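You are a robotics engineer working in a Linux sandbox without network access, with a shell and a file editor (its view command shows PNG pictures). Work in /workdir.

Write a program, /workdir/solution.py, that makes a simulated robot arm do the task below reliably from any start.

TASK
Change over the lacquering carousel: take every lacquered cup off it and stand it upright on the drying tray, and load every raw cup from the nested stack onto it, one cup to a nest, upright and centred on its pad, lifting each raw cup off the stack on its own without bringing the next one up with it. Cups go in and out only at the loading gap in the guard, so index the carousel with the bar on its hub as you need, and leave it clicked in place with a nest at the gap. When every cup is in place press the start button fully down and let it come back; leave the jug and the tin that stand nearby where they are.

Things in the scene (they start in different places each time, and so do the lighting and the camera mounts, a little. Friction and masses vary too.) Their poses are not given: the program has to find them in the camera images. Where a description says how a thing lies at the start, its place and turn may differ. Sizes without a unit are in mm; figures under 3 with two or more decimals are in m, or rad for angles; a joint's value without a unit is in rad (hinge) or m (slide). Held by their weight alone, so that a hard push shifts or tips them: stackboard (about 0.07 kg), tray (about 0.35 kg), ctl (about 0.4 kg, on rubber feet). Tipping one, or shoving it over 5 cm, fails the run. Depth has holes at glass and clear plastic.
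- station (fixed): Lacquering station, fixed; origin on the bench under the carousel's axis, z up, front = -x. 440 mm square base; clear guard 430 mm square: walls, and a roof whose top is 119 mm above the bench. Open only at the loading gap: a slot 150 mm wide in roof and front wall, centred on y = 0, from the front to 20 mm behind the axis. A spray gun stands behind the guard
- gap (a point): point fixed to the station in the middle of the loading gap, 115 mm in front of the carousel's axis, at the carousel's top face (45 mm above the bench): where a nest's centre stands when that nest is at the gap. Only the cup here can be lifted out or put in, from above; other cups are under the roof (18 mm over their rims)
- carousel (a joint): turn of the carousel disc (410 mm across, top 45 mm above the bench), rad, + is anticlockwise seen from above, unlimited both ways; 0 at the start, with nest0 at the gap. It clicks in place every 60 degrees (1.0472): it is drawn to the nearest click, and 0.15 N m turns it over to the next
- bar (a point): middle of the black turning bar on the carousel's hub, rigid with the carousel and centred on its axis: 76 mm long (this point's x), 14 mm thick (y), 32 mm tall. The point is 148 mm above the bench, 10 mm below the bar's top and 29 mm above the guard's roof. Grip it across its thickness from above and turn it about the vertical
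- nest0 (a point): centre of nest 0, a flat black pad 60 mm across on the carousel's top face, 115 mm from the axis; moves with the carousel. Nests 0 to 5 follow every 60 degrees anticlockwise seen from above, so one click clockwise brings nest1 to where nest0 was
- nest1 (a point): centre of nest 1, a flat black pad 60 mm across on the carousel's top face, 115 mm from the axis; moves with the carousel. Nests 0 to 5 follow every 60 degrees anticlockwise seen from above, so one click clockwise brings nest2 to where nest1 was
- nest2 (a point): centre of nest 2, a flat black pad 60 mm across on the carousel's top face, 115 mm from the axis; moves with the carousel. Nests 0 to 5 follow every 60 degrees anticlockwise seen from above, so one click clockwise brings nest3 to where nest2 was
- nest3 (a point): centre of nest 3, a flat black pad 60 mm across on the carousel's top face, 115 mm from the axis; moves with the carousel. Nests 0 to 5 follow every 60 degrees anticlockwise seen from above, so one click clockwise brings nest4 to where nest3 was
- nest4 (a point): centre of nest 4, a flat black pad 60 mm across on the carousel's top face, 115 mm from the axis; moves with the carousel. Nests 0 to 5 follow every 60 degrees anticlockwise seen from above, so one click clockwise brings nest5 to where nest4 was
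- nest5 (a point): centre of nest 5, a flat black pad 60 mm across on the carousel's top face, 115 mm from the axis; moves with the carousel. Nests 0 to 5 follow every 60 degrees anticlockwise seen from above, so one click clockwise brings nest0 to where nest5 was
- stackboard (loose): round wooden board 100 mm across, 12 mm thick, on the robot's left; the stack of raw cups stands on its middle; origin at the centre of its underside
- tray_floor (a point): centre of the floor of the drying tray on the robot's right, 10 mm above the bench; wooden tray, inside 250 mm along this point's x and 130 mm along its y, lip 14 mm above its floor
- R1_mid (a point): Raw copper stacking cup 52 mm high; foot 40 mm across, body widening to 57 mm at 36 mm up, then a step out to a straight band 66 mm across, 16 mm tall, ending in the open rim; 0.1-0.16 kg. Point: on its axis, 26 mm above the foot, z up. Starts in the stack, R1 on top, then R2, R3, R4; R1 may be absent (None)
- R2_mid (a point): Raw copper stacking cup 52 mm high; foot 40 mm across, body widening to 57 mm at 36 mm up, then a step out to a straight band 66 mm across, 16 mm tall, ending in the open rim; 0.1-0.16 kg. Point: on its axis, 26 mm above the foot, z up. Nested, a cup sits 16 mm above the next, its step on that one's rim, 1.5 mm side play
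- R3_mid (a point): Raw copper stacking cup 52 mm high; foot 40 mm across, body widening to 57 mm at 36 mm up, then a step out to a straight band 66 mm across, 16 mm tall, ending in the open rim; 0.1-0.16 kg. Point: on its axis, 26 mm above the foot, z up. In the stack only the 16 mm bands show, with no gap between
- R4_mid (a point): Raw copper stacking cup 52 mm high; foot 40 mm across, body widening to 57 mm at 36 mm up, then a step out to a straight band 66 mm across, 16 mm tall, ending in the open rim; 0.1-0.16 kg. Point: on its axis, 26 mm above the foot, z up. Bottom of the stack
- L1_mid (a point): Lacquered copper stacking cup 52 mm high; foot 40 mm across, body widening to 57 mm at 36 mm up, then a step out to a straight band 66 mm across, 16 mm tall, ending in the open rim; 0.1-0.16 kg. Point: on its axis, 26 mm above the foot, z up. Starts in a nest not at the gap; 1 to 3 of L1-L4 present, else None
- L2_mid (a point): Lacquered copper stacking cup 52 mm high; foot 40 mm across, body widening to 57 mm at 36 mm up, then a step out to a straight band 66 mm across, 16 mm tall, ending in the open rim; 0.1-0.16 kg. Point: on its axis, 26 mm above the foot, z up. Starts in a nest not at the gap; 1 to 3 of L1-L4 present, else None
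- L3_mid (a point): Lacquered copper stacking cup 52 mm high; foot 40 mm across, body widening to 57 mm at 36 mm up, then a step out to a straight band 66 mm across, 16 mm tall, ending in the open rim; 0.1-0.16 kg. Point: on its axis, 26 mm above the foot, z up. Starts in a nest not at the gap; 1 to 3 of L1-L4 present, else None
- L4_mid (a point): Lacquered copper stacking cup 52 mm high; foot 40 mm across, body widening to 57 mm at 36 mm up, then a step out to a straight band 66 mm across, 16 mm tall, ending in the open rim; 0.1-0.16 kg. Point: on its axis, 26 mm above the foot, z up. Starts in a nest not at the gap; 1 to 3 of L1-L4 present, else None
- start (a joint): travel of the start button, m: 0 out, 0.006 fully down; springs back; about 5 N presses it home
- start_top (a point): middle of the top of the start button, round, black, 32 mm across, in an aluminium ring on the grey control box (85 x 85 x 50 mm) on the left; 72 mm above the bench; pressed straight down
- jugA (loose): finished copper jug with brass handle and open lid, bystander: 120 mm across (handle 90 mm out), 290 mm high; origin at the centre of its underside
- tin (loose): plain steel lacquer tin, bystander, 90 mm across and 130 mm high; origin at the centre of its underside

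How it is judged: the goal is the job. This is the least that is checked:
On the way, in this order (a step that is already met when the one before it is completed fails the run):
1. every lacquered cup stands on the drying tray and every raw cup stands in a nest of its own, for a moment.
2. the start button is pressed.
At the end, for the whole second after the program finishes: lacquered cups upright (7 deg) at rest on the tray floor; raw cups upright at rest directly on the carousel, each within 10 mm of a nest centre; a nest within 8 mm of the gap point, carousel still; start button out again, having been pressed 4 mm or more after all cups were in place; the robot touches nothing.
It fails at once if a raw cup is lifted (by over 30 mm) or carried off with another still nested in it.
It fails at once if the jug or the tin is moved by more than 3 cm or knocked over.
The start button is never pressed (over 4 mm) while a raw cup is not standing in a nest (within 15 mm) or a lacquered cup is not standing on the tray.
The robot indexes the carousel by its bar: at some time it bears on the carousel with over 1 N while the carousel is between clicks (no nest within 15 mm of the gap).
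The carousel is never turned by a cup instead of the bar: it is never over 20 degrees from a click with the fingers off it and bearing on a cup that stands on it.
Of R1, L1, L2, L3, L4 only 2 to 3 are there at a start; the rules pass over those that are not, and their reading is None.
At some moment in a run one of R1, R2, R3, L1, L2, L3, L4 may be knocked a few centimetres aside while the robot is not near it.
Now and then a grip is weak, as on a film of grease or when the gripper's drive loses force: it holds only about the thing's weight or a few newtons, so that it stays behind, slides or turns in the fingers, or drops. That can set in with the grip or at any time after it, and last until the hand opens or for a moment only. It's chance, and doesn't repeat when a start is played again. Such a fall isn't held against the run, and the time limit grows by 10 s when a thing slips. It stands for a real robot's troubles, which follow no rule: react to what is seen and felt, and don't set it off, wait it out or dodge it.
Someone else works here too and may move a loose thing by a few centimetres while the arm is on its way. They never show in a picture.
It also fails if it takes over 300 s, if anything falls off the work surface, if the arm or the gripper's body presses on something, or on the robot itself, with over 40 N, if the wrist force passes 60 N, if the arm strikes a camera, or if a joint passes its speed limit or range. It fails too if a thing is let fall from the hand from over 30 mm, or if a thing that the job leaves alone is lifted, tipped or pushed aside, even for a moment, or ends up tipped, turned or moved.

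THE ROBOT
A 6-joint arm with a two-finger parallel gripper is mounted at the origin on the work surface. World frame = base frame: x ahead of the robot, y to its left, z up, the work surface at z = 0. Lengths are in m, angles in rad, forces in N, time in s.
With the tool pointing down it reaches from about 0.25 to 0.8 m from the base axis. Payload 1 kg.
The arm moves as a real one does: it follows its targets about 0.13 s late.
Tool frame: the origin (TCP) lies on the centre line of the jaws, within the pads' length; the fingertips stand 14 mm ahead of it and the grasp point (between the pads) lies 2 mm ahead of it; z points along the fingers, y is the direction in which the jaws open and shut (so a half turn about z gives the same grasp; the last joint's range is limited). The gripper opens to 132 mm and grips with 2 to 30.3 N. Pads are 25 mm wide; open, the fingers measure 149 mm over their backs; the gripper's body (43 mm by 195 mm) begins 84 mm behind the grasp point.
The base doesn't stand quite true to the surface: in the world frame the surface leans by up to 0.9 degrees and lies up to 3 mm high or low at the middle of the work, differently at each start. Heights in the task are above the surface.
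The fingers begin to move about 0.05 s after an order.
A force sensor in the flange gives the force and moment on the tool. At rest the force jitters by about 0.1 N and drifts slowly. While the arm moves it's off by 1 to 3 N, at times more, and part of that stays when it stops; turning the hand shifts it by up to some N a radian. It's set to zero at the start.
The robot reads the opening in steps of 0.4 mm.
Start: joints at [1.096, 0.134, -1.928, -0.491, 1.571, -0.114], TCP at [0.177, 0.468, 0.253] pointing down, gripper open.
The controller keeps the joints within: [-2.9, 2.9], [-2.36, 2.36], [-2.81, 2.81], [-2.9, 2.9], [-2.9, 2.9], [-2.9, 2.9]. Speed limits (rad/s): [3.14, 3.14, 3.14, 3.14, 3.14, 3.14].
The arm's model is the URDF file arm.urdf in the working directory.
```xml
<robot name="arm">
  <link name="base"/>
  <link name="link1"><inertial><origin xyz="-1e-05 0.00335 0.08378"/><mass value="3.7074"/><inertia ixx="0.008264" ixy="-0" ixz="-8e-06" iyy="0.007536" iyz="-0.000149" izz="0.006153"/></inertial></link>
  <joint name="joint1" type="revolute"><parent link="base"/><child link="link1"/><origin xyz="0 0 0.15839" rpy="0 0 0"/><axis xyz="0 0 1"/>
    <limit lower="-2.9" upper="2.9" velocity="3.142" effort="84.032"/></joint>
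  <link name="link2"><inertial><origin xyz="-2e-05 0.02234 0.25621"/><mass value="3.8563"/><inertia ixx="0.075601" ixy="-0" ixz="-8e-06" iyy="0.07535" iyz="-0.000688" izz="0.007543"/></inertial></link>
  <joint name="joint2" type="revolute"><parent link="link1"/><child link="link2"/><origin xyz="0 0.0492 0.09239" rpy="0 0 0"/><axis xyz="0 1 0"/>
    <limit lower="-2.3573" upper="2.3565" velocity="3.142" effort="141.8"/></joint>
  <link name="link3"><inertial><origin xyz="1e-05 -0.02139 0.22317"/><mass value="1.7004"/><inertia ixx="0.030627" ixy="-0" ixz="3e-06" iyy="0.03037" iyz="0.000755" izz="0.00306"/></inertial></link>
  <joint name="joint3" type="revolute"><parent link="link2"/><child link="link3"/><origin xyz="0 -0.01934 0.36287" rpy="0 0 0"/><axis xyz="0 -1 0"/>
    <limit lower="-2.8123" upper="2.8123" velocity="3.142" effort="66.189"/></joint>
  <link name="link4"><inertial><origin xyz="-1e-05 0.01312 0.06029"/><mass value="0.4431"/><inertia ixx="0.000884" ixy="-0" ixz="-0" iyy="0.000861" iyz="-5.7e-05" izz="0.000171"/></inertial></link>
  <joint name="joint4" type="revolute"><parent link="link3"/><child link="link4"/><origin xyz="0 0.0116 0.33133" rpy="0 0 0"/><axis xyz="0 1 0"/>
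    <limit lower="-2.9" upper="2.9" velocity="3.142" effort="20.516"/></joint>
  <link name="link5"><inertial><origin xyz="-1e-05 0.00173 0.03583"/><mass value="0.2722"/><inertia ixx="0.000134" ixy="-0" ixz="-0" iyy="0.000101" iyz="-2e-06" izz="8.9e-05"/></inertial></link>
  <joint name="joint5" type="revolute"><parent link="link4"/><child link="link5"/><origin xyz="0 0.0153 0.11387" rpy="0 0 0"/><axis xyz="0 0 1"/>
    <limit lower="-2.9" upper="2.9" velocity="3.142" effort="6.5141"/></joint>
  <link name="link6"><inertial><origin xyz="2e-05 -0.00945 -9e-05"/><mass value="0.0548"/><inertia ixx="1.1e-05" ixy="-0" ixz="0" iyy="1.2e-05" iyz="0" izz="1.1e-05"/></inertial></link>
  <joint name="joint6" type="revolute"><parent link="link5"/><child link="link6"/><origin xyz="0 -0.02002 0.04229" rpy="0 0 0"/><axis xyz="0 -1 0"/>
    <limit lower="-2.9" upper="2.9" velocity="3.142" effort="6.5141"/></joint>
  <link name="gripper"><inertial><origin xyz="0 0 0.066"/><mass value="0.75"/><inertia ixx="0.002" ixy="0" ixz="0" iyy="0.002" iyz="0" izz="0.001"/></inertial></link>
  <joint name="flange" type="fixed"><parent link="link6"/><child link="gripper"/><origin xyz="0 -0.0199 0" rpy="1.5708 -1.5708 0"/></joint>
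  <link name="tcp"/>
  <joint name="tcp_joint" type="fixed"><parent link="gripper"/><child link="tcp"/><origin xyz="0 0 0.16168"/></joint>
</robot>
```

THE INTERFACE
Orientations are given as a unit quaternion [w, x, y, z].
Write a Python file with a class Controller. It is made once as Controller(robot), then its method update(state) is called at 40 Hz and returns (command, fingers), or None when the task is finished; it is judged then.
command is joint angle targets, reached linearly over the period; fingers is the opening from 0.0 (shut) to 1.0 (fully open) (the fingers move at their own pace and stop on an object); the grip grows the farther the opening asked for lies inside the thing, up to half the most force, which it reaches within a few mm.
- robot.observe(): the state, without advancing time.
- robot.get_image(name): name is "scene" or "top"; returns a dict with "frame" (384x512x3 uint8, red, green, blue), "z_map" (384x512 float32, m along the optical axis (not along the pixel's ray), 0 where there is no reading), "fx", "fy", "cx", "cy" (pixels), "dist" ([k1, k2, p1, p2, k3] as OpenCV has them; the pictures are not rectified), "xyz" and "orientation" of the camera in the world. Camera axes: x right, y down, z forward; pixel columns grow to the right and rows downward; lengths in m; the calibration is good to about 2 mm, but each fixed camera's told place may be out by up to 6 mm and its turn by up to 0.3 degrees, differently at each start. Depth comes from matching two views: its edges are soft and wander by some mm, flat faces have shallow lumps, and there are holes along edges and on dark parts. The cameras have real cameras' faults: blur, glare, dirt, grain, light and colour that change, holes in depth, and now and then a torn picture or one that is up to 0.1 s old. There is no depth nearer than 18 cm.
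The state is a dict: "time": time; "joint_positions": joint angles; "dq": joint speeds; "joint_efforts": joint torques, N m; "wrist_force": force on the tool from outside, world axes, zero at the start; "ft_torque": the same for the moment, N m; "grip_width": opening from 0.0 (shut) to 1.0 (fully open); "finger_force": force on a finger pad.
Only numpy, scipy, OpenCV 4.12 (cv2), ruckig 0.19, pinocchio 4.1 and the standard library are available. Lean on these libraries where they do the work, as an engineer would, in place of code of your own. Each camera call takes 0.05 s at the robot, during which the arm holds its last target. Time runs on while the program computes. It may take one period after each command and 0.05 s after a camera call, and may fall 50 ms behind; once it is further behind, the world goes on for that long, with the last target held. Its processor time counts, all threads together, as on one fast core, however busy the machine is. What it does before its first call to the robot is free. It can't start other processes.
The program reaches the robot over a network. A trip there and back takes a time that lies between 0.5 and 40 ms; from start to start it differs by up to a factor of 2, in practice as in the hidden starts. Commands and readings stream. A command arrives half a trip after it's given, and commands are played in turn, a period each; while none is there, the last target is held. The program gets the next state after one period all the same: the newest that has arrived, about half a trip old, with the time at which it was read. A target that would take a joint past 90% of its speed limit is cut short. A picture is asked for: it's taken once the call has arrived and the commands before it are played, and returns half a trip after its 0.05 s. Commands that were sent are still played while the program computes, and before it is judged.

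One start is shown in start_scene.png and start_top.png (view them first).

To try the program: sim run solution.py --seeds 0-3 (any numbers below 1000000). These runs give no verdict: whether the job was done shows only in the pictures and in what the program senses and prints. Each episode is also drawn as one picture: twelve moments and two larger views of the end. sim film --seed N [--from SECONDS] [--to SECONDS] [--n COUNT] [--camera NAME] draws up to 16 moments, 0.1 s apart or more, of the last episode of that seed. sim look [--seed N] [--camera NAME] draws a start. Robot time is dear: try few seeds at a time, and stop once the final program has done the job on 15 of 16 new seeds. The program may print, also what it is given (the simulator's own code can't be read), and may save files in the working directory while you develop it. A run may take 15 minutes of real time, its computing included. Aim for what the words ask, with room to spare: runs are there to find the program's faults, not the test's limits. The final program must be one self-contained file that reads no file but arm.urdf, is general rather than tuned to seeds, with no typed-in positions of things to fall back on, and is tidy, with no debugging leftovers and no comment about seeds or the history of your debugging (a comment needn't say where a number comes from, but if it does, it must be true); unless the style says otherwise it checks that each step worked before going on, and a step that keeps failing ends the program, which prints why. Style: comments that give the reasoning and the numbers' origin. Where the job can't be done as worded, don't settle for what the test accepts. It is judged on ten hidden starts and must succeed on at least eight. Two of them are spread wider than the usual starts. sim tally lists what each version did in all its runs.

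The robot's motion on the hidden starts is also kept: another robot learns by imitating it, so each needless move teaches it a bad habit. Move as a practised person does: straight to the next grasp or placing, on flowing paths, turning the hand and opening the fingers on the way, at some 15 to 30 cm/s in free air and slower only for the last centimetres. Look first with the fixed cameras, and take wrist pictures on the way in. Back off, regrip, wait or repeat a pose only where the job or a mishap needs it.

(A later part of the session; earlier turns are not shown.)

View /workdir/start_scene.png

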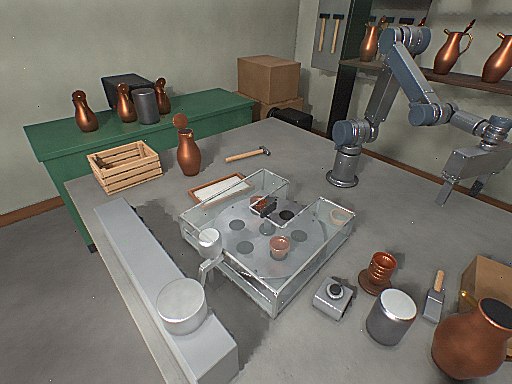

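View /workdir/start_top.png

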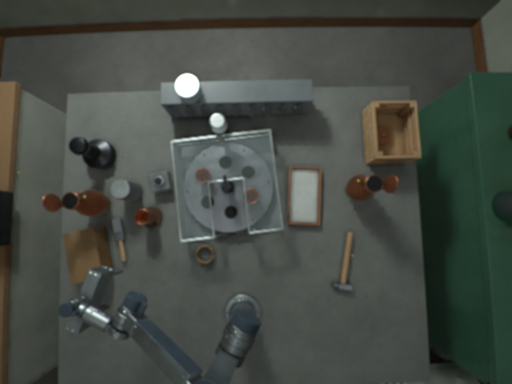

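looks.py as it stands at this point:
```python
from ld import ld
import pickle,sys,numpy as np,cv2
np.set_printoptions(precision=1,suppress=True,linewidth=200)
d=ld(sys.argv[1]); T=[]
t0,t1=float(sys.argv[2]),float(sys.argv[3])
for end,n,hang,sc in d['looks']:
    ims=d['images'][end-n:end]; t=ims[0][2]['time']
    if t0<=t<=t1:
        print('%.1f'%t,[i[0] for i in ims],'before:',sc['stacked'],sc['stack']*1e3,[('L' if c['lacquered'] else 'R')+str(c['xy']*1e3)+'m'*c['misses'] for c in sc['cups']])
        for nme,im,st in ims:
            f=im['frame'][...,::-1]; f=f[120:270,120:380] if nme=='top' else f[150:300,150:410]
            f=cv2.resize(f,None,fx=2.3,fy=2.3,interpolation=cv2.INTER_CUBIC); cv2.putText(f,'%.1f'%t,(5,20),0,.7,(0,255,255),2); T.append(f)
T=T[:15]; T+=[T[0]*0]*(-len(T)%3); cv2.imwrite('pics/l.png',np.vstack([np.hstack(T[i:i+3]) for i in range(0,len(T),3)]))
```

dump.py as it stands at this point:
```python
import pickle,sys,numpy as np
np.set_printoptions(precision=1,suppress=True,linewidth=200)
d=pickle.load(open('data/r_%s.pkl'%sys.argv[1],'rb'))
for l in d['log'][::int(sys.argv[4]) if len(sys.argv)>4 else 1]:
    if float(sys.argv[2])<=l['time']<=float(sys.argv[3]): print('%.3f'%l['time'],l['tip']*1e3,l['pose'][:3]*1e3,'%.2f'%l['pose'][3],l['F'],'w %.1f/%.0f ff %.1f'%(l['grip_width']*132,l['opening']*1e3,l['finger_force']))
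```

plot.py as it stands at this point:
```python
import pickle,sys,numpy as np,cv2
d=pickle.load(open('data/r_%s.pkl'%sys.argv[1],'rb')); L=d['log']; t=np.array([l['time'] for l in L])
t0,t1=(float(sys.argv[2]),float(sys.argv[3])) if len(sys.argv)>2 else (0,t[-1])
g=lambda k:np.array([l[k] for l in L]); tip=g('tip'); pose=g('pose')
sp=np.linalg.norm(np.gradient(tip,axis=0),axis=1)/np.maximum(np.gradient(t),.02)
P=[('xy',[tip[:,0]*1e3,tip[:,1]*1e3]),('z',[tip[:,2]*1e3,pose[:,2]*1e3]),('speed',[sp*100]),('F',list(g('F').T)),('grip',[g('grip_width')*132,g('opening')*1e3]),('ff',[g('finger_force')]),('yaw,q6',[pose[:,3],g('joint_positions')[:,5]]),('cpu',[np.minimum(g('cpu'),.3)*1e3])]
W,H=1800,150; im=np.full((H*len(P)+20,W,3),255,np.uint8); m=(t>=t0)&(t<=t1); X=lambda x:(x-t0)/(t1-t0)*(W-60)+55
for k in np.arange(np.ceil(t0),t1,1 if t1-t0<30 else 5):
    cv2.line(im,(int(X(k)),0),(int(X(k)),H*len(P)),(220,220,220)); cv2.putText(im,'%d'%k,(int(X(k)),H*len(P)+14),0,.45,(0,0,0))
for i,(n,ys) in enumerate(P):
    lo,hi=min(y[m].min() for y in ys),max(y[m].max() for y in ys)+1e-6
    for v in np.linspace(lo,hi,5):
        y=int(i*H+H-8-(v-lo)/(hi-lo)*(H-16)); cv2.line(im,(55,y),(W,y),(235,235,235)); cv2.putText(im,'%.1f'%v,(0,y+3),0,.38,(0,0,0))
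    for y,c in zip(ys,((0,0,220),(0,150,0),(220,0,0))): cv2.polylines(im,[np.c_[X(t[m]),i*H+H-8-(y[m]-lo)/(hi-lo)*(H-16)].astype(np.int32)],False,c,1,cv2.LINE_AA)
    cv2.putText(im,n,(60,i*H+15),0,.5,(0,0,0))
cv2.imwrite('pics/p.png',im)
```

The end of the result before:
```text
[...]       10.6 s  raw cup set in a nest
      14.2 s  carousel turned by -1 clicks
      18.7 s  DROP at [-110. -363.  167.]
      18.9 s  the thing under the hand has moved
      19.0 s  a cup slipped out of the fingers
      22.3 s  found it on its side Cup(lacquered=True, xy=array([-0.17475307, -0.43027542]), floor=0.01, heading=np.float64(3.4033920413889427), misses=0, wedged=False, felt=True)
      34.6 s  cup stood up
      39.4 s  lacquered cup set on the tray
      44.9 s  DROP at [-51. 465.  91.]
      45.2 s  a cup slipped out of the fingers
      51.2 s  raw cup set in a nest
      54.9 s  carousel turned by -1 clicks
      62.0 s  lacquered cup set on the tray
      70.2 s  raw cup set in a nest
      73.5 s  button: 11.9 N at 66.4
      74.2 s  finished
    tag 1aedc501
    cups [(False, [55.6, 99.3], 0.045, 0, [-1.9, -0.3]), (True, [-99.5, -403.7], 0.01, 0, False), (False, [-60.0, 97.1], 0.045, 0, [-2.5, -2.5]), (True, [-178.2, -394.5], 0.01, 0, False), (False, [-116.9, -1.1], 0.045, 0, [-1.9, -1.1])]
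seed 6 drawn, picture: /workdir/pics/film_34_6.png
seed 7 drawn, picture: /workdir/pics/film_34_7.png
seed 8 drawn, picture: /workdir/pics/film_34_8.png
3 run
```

```bash
cd /workdir; python3 looks.py 1ba60065 27.7 36; cp pics/l.png pics/l6.png; python3 dump.py 1ba60065 30.6 32.8 2; python3 dump.py 17ea48b3 81.2 82 2;echo;  python3 dump.py 17ea48b3 36.5 44.3 6; python3 looks.py 17ea48b3 41 47; cp pics/l.png pics/l7.png; python3 looks.py 17ea48b3 75.7 76; python3 -c "
import cv2,numpy as np
cv2.imwrite('pics/l.png',np.vstack([cv2.imread('pics/l6.png')[:700],cv2.imread('pics/l7.png')[:700],cv2.imread('pics/l.png')]))"; python3 plot.py 17ea48b3 0 90
```

View /workdir/pics/l.png

View /workdir/pics/p.png

```text
27.8 ['top', 'scene'] before: 1 [-93.4 324. ] ['L[  57.9 -100. ]', 'R[-148.   260.9]', 'R[57.5 99.6]']
30.1 ['scene'] before: 1 [-93.2 322.9] ['L[  57.9 -100. ]', 'R[-148.   260.9]', 'R[57.5 99.6]', 'L[   2.7 -385.5]']
30.9 ['scene'] before: 1 [-94.1 323. ] ['L[  57.9 -100. ]', 'R[-148.   260.9]', 'R[57.5 99.6]', 'L[   2.7 -385.5]']
31.1 ['top'] before: 1 [-94.1 324.6] ['L[  57.9 -100. ]', 'R[-148.   260.9]', 'R[57.5 99.6]', 'L[   2.7 -385.5]']
33.1 ['scene'] before: 0 [-94.1 324.6] ['L[ 56.8 -99.9]', 'R[-148.   260.9]', 'R[59.3 99.2]', 'L[   2.7 -385.5]']
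35.0 ['top', 'scene'] before: 0 [-94.1 324.6] ['L[ 56.8 -99.9]', 'R[-148.   260.9]', 'R[59.3 99.2]', 'L[   2.7 -385.5]']
30.625 [-93.3 323.5  54.9] [-94.1 323.   49. ] 0.16 [ 1.2 -2.2 -0.5] w 90.0/90 ff 0.0
30.675 [-93.5 323.4  53.1] [-94.1 323.   47.1] 0.16 [ 1.5 -1.9  0.3] w 90.0/90 ff 0.0
30.725 [-93.5 323.4  51.6] [-94.1 323.   45.4] 0.16 [ 1.7 -1.6 -0.2] w 90.0/90 ff 0.0
30.775 [-93.4 323.5  50. ] [-94.1 323.   44.4] 0.16 [ 1.5 -2.2  2.6] w 90.0/90 ff 1.1
30.825 [-93. 324.  49.] [-94.1 323.   44.1] 0.16 [ 1.9 -1.4  4.8] w 90.0/90 ff 2.4
30.933 [-94.  323.1  44.9] [-94.1 323.   44. ] 0.16 [ 1.4 -2.6  0.4] w 90.0/90 ff 0.2
30.983 [-94.4 322.8  43.8] [-94.1 323.   44. ] 0.16 [ 1.5 -2.4  0.2] w 90.0/55 ff 0.2
31.183 [-94.2 322.9  43.7] [-94.1 323.   44.1] 0.16 [ 1.3 -2.9  2. ] w 67.0/55 ff 15.0
31.233 [-94.2 322.9  43.8] [-94.1 323.   44.8] 0.16 [ 1.4 -2.4  1.4] w 67.0/55 ff 15.0
31.283 [-94.2 322.9  43.8] [-94.1 323.   46.7] 0.16 [ 1.4 -2.3  2.2] w 66.6/55 ff 15.0
31.333 [-94.2 323.   43.8] [-94.1 323.   50.3] 0.16 [ 1.5 -2.6  1.7] w 66.6/55 ff 15.0
31.383 [-94.2 322.9  43.8] [-94.1 323.   55.8] 0.16 [ 1.6 -1.9  1.9] w 66.6/55 ff 15.1
31.433 [-94.8 322.3  43.9] [-94.1 323.   63.2] 0.16 [ 2.4 -3.3 -2.3] w 66.6/55 ff 15.0
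31.483 [-96.  321.4  45.6] [-94.1 323.   71.9] 0.16 [ 1.6 -3.3 -4.2] w 66.6/55 ff 15.2
31.533 [-96.4 321.   50.4] [-94.1 323.   81.5] 0.16 [ 1.5 -4.4 -4.1] w 66.2/55 ff 15.5
31.583 [-96.9 320.7  57.5] [-94.1 322.9  91.3] 0.16 [ 1.3 -3.6 -4.4] w 66.2/55 ff 15.2
31.633 [-97.4 320.7  65.9] [-94.1 322.4 101.1] 0.16 [-0.1 -1.5 -3.6] w 65.8/55 ff 14.9
31.683 [-97.3 320.8  75.5] [-94.2 321.1 111. ] 0.16 [ 1.7 -1.7 -4. ] w 65.8/55 ff 14.9
31.733 [-97.1 321.   85.6] [-94.3 318.5 120.8] 0.17 [ 0.6 -1.7 -2.8] w 65.8/55 ff 14.9
31.783 [-97.2 321.   95.8] [-94.6 314.2 130.6] 0.17 [ 1.  -2.6 -2.8] w 65.8/55 ff 14.9
31.833 [-97.9 320.5 105.8] [-95.  308.2 140.3] 0.18 [ 1.4 -1.7 -3.2] w 65.8/55 ff 14.9
31.883 [-98.7 318.9 115.8] [-95.5 300.5 149.6] 0.19 [ 0.6 -1.  -2.9] w 65.8/55 ff 14.9
31.933 [-98.3 316.2 127. ] [-96.1 291.1 157.7] 0.20 [ 0.3 -0.9 -3.2] w 65.8/55 ff 14.9
31.983 [-97.8 311.6 137.9] [-96.8 280.1 164.2] 0.22 [ 1.2 -0.5 -2.7] w 65.8/55 ff 14.9
32.033 [-97.9 304.5 147.6] [-97.6 267.9 168.8] 0.24 [ 2.  -0.7 -2.4] w 65.8/55 ff 14.9
32.083 [-98.4 295.4 155.9] [-98.4 254.9 171.5] 0.25 [ 2.2 -0.8 -1.2] w 65.8/55 ff 14.9
32.133 [-99.  284.7 162.6] [-99.3 241.5 172.7] 0.27 [ 2.4 -0.4 -2.4] w 65.8/55 ff 14.1
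32.183 [-99.7 274.5 168.7] [-100.1  228.2  173. ] 0.29 [0.2 7.5 4.7] w 66.2/55 ff 14.3
32.233 [-100.3  267.5  176.1] [-101.   214.8  173. ] 0.31 [-1.6 22.9 16.5] w 64.6/55 ff 14.9
32.283 [-99.3 259.6 183.9] [-101.8  201.4  173. ] 0.33 [-3.9 25.3 22.7] w 64.2/55 ff 15.1
32.333 [-99.2 246.6 186.6] [-102.7  188.1  173. ] 0.34 [-1.7 14.2 20.7] w 63.9/55 ff 15.1
32.383 [-100.9  231.7  185. ] [-103.5  174.7  173. ] 0.36 [-5.6 25.1 22.5] w 62.7/55 ff 18.9
32.433 [-104.   223.7  185.9] [-104.4  161.4  173. ] 0.38 [-11.3  25.   25.9] w 67.8/55 ff 22.9
32.483 [-104.8  208.1  184.5] [-105.2  148.   173. ] 0.40 [-8.1 12.5 12.8] w 63.5/55 ff 9.1
32.533 [-104.5  184.5  178.5] [-106.1  134.6  173. ] 0.42 [ 2.3 -1.9  0.9] w 57.9/90 ff 0.0
32.583 [-107.2  167.5  173.6] [-106.9  122.6  173. ] 0.43 [ 1.1 -1.7 -1.4] w 55.9/90 ff 0.0
32.633 [-108.1  152.9  172. ] [-107.5  112.3  173. ] 0.45 [ 1.7 -0.4 -0. ] w 59.9/90 ff 0.0
32.683 [-108.3  139.6  172.1] [-108.1  103.9  173. ] 0.46 [ 2.  -1.6 -0.9] w 69.0/90 ff 0.0
32.733 [-108.6  127.7  172.5] [-108.5   97.2  173. ] 0.47 [ 0.8 -0.7 -0.6] w 80.1/90 ff 0.0
32.783 [-109.   117.3  172.9] [-108.8   92.3  172.7] 0.47 [ 1.6 -1.3 -1. ] w 86.5/90 ff 0.0
81.225 [-263.4 -254.7   61.1] [-264.  -251.6   43. ] -0.52 [-0.6 -2.2  0.1] w 82.1/82 ff 0.0
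81.275 [-263.5 -254.6   54.8] [-264.  -251.6   40.3] -0.52 [-0.9 -1.3  0.5] w 82.1/82 ff 0.0
81.325 [-263.8 -254.5   49.2] [-264.  -251.6   38.7] -0.52 [-1.4 -2.2  0.1] w 82.1/82 ff 0.0
81.375 [-264.  -254.2   44.6] [-264.  -251.6   37.3] -0.52 [-1.5 -2.1  0. ] w 82.1/82 ff 0.0
81.425 [-264.2 -254.1   41.5] [-264.  -251.6   35.7] -0.52 [-0.9 -2.8  0.2] w 82.1/82 ff 0.0
81.475 [-264.3 -254.    39.5] [-264.  -251.6   33.8] -0.52 [-0.5 -2.2 -0.1] w 82.1/82 ff 0.0
81.525 [-264.2 -254.    38.1] [-264.  -251.6   31.8] -0.52 [-1.  -2.7  0. ] w 82.1/82 ff 0.0
81.575 [-264.1 -253.8   36.7] [-264.  -251.6   30.2] -0.52 [-1.3 -2.4 -0. ] w 82.1/82 ff 0.0
81.625 [-263.9 -253.5   34.9] [-264.  -251.6   29.2] -0.52 [-1.  -2.  -0.3] w 82.1/82 ff 0.0
81.675 [-264.  -253.1   32.9] [-264.  -251.6   28.8] -0.52 [-1.  -2.3 -0.4] w 82.1/82 ff 0.0
81.725 [-263.8 -252.9   31.4] [-264.  -251.6   28.8] -0.52 [-2.9 -2.5  9.1] w 82.1/82 ff 4.6
81.775 [-263.2 -253.3   31. ] [-264.  -251.6   28.9] -0.52 [-9.4  0.2 18.1] w 82.1/82 ff 9.5
81.825 [-263.  -253.4   30.8] [-264.  -251.6   29.4] -0.52 [-11.6   1.5  20.8] w 82.1/82 ff 10.9
81.875 [-263.  -253.4   30.8] [-264.  -251.6   30. ] -0.52 [-10.5   0.7  19.5] w 82.1/82 ff 10.2
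81.925 [-263.  -253.4   30.8] [-264.  -251.6   30.3] -0.52 [-10.1   0.6  19.8] w 82.1/82 ff 10.3
81.975 [-263.  -253.4   30.8] [-264.  -251.6   30.4] -0.52 [-10.3   0.7  19.7] w 82.1/82 ff 10.3

36.642 [-331.   240.5  199.3] [-332.4  239.4  178.8] 0.79 [-0.  -0.9 -2.7] w 64.6/55 ff 15.1
36.792 [-331.9  239.7  179.7] [-332.4  239.4  159.5] 0.79 [-0.2 -0.4 -2.8] w 64.6/55 ff 15.1
36.942 [-331.8  239.7  160.4] [-332.4  239.4  140.1] 0.79 [ 0.8  0.3 -2.4] w 64.6/55 ff 15.1
37.092 [-331.8  239.7  141. ] [-332.4  239.4  120.7] 0.79 [ 0.7 -0.9 -2.3] w 64.6/55 ff 15.1
37.242 [-331.7  239.7  121.7] [-332.4  239.4  101.4] 0.79 [ 0.6 -0.8 -2.2] w 64.6/55 ff 15.1
37.392 [-331.7  239.7  102.3] [-332.4  239.4   82. ] 0.79 [-0.   0.3 -3. ] w 64.6/55 ff 15.1
37.542 [-331.6  239.7   82.9] [-332.4  239.4   63.3] 0.79 [ 0.  -0.1 -2.9] w 64.6/55 ff 15.1
37.692 [-332.7  240.1   65.1] [-332.4  239.4   52.9] 0.79 [-2.4  8.9 17.7] w 64.6/90 ff 15.3
37.842 [-332.6  240.2   54.4] [-332.4  239.4   55.4] 0.79 [ 0.4 -0.6 -2.3] w 78.1/90 ff 0.1
37.992 [-333.2  239.5   53.8] [-332.4  239.4   61.6] 0.79 [ 0.7 -0.8 -2.4] w 89.6/90 ff 0.0
38.142 [-333.6  239.1   59.7] [-332.4  239.4   64.1] 0.79 [ 0.5 -0.7 -1.9] w 90.0/90 ff 0.0
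38.292 [-333.5  239.2   63.3] [-332.4  239.4   65.7] 0.79 [ 0.4 -0.3 -1.8] w 90.0/90 ff 0.0
38.442 [-334.   238.8   65.7] [-332.4  239.4   79.8] 0.79 [ 0.  -0.5 -2.4] w 90.0/90 ff 0.0
38.592 [-334.2  238.7   79.8] [-332.4  239.4  107.3] 0.79 [ 0.6 -0.8 -2.9] w 90.0/90 ff 0.0
38.742 [-333.5  239.3  106.7] [-332.4  239.4  137.1] 0.79 [ 1.8 -1.1 -2. ] w 90.0/90 ff 0.0
38.892 [-333.3  239.4  136.4] [-332.4  239.4  166.8] 0.79 [ 0.1  0.  -2.4] w 90.0/90 ff 0.0
39.042 [-333.3  239.4  166.1] [-332.4  239.4  195.3] 0.79 [ 1.4 -1.  -2.2] w 90.0/90 ff 0.0
39.192 [-333.   239.6  194.2] [-332.4  239.4  212.3] 0.79 [ 0.2 -0.1 -1.4] w 90.0/90 ff 0.0
39.342 [-332.3  240.1  211. ] [-332.4  239.4  215. ] 0.79 [ 0.3 -0.4 -2.3] w 90.0/90 ff 0.0
39.492 [-330.8  240.6  215.6] [-332.4  239.4  215. ] 0.79 [ 0.6 -0.4 -2.5] w 90.0/90 ff 0.0
39.642 [-331.2  240.1  215.8] [-332.4  239.4  215. ] 0.79 [ 0.5 -0.2 -1.1] w 90.0/90 ff 0.0
39.792 [-331.4  239.9  216.3] [-332.4  239.4  215. ] 0.79 [ 0.4 -1.1 -1.7] w 90.0/90 ff 0.0
39.942 [-331.4  239.9  216.5] [-332.4  239.4  215. ] 0.79 [ 0.4 -0.4 -1. ] w 90.0/90 ff 0.0
40.092 [-331.4  239.9  216.6] [-332.4  239.4  215. ] 0.79 [ 0.9 -0.1 -0.9] w 90.0/90 ff 0.0
40.242 [-331.4  239.9  216.7] [-332.4  239.4  215. ] 0.79 [ 0.7 -0.2 -0.5] w 90.0/90 ff 0.0
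40.392 [-331.4  239.9  216.8] [-332.4  239.4  215. ] 0.79 [ 1.  -1.2 -0.6] w 90.0/90 ff 0.0
40.542 [-331.4  239.9  216.9] [-332.4  239.4  215. ] 0.79 [ 0.3 -0.7 -0.7] w 90.0/90 ff 0.0
40.692 [-331.8  239.6  216.7] [-332.4  239.4  215. ] 0.79 [ 0.1 -1.  -0.5] w 90.0/90 ff 0.0
40.842 [-332.2  239.1  216.5] [-332.4  239.4  215. ] 0.79 [ 0.4 -1.  -0.6] w 90.0/90 ff 0.0
40.992 [-332.1  239.3  216.4] [-331.4  240.4  212.3] 0.79 [ 0.4 -1.  -0.1] w 90.0/90 ff 0.0
41.142 [-330.   241.3  215.1] [-329.2  242.6  195.3] 0.79 [ 0.4 -1.3  1.2] w 90.0/90 ff 0.0
41.292 [-327.1  243.3  198.9] [-329.1  242.7  166.8] 0.79 [-0.1 -1.1  1.7] w 90.0/90 ff 0.0
41.442 [-326.9  243.3  170.4] [-329.1  242.7  137. ] 0.79 [ 0.2 -1.2  0.3] w 90.0/90 ff 0.0
41.592 [-326.7  243.2  140.4] [-329.1  242.7  107.3] 0.79 [-0.4 -1.2  0.2] w 90.0/90 ff 0.0
41.742 [-326.4  243.3  110.7] [-329.1  242.7   79.7] 0.79 [ 0.2 -0.8  0.3] w 90.0/90 ff 0.0
41.950 [-328.3  241.6   75.4] [-329.1  242.7   65.6] 0.79 [-0.5 -1.1 -1. ] w 90.0/90 ff 0.0
42.100 [-327.1  242.4   67.5] [-329.1  242.7   64. ] 0.79 [ 0.4 -0.6  0.2] w 90.0/90 ff 0.0
42.250 [-327.4  242.3   64.9] [-328.6  245.5   64. ] 0.79 [ 0.3 -1.1  0.1] w 90.0/90 ff 0.0
42.400 [-329.1  244.3   64.2] [-326.9  256.2   64. ] 0.79 [-0.3 -1.3  0.1] w 90.0/90 ff 0.0
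42.550 [-327.2  255.2   64.1] [-325.1  266.8   64. ] 0.79 [ 0.2 -1.5  0. ] w 90.0/90 ff 0.0
42.758 [-324.9  268.3   64.2] [-324.4  269.6   63.2] 0.79 [-0.1 -0.6  0.4] w 90.0/90 ff 0.0
42.908 [-325.   269.2   62.5] [-323.9  269.7   54. ] 0.79 [ 0.  -1.4 -0.2] w 90.0/90 ff 0.0
43.058 [-323.6  270.4   54.7] [-323.9  269.7   43.5] 0.79 [ 0.1 -0.8  0.9] w 90.0/90 ff 0.0
43.208 [-323.5  270.3   43.9] [-323.9  269.7   38.9] 0.79 [ 0.4 -0.6 -0.1] w 90.0/90 ff 0.0
43.358 [-322.7  271.    39.5] [-323.9  269.7   33.4] 0.79 [-0.2 -0.7  0.3] w 90.0/90 ff 0.0
43.508 [-323.3  270.5   34.1] [-323.9  269.7   32. ] 0.79 [ 0.2 -1.4  0.2] w 90.0/55 ff 0.0
43.658 [-323.9  270.    32. ] [-323.9  269.7   32. ] 0.79 [-0.1 -0.5 -0.7] w 71.4/55 ff 0.0
43.808 [-323.8  270.    32.1] [-323.9  269.7   32. ] 0.79 [ 0.4 -0.7  0.2] w 55.9/55 ff 0.4
43.958 [-323.8  270.    32.1] [-323.9  269.7   32. ] 0.79 [ 0.7 -1.   0.2] w 55.1/55 ff 0.5
44.108 [-323.9  269.9   32.1] [-323.9  269.7   32. ] 0.79 [ 1.  -1.1  0.3] w 55.1/90 ff 0.5
44.258 [-324.   269.9   32. ] [-323.9  269.7   32. ] 0.79 [ 0.4 -0.6 -0.2] w 68.2/90 ff 0.0
41.9 ['scene'] before: 2 [-52.3 423.3] ['L[56.6 99. ]', 'L[-58.1  99.2]', 'R[-329.1  242.7]']
42.7 ['scene'] before: 2 [-52.3 423.3] ['L[56.6 99. ]', 'L[-58.1  99.2]', 'R[-324.7  269.6]']
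46.1 ['top', 'scene'] before: 2 [-52.3 423.3] ['L[56.6 99. ]', 'L[-58.1  99.2]']
46.4 ['top', 'scene'] before: 2 [-52. 423.] ['L[56.6 99. ]', 'L[-58.1  99.2]']
75.9 ['top', 'scene'] before: 2 [-52.1 423.3] ['L[56.6 99. ]', 'L[-58.1  99.2]']
```

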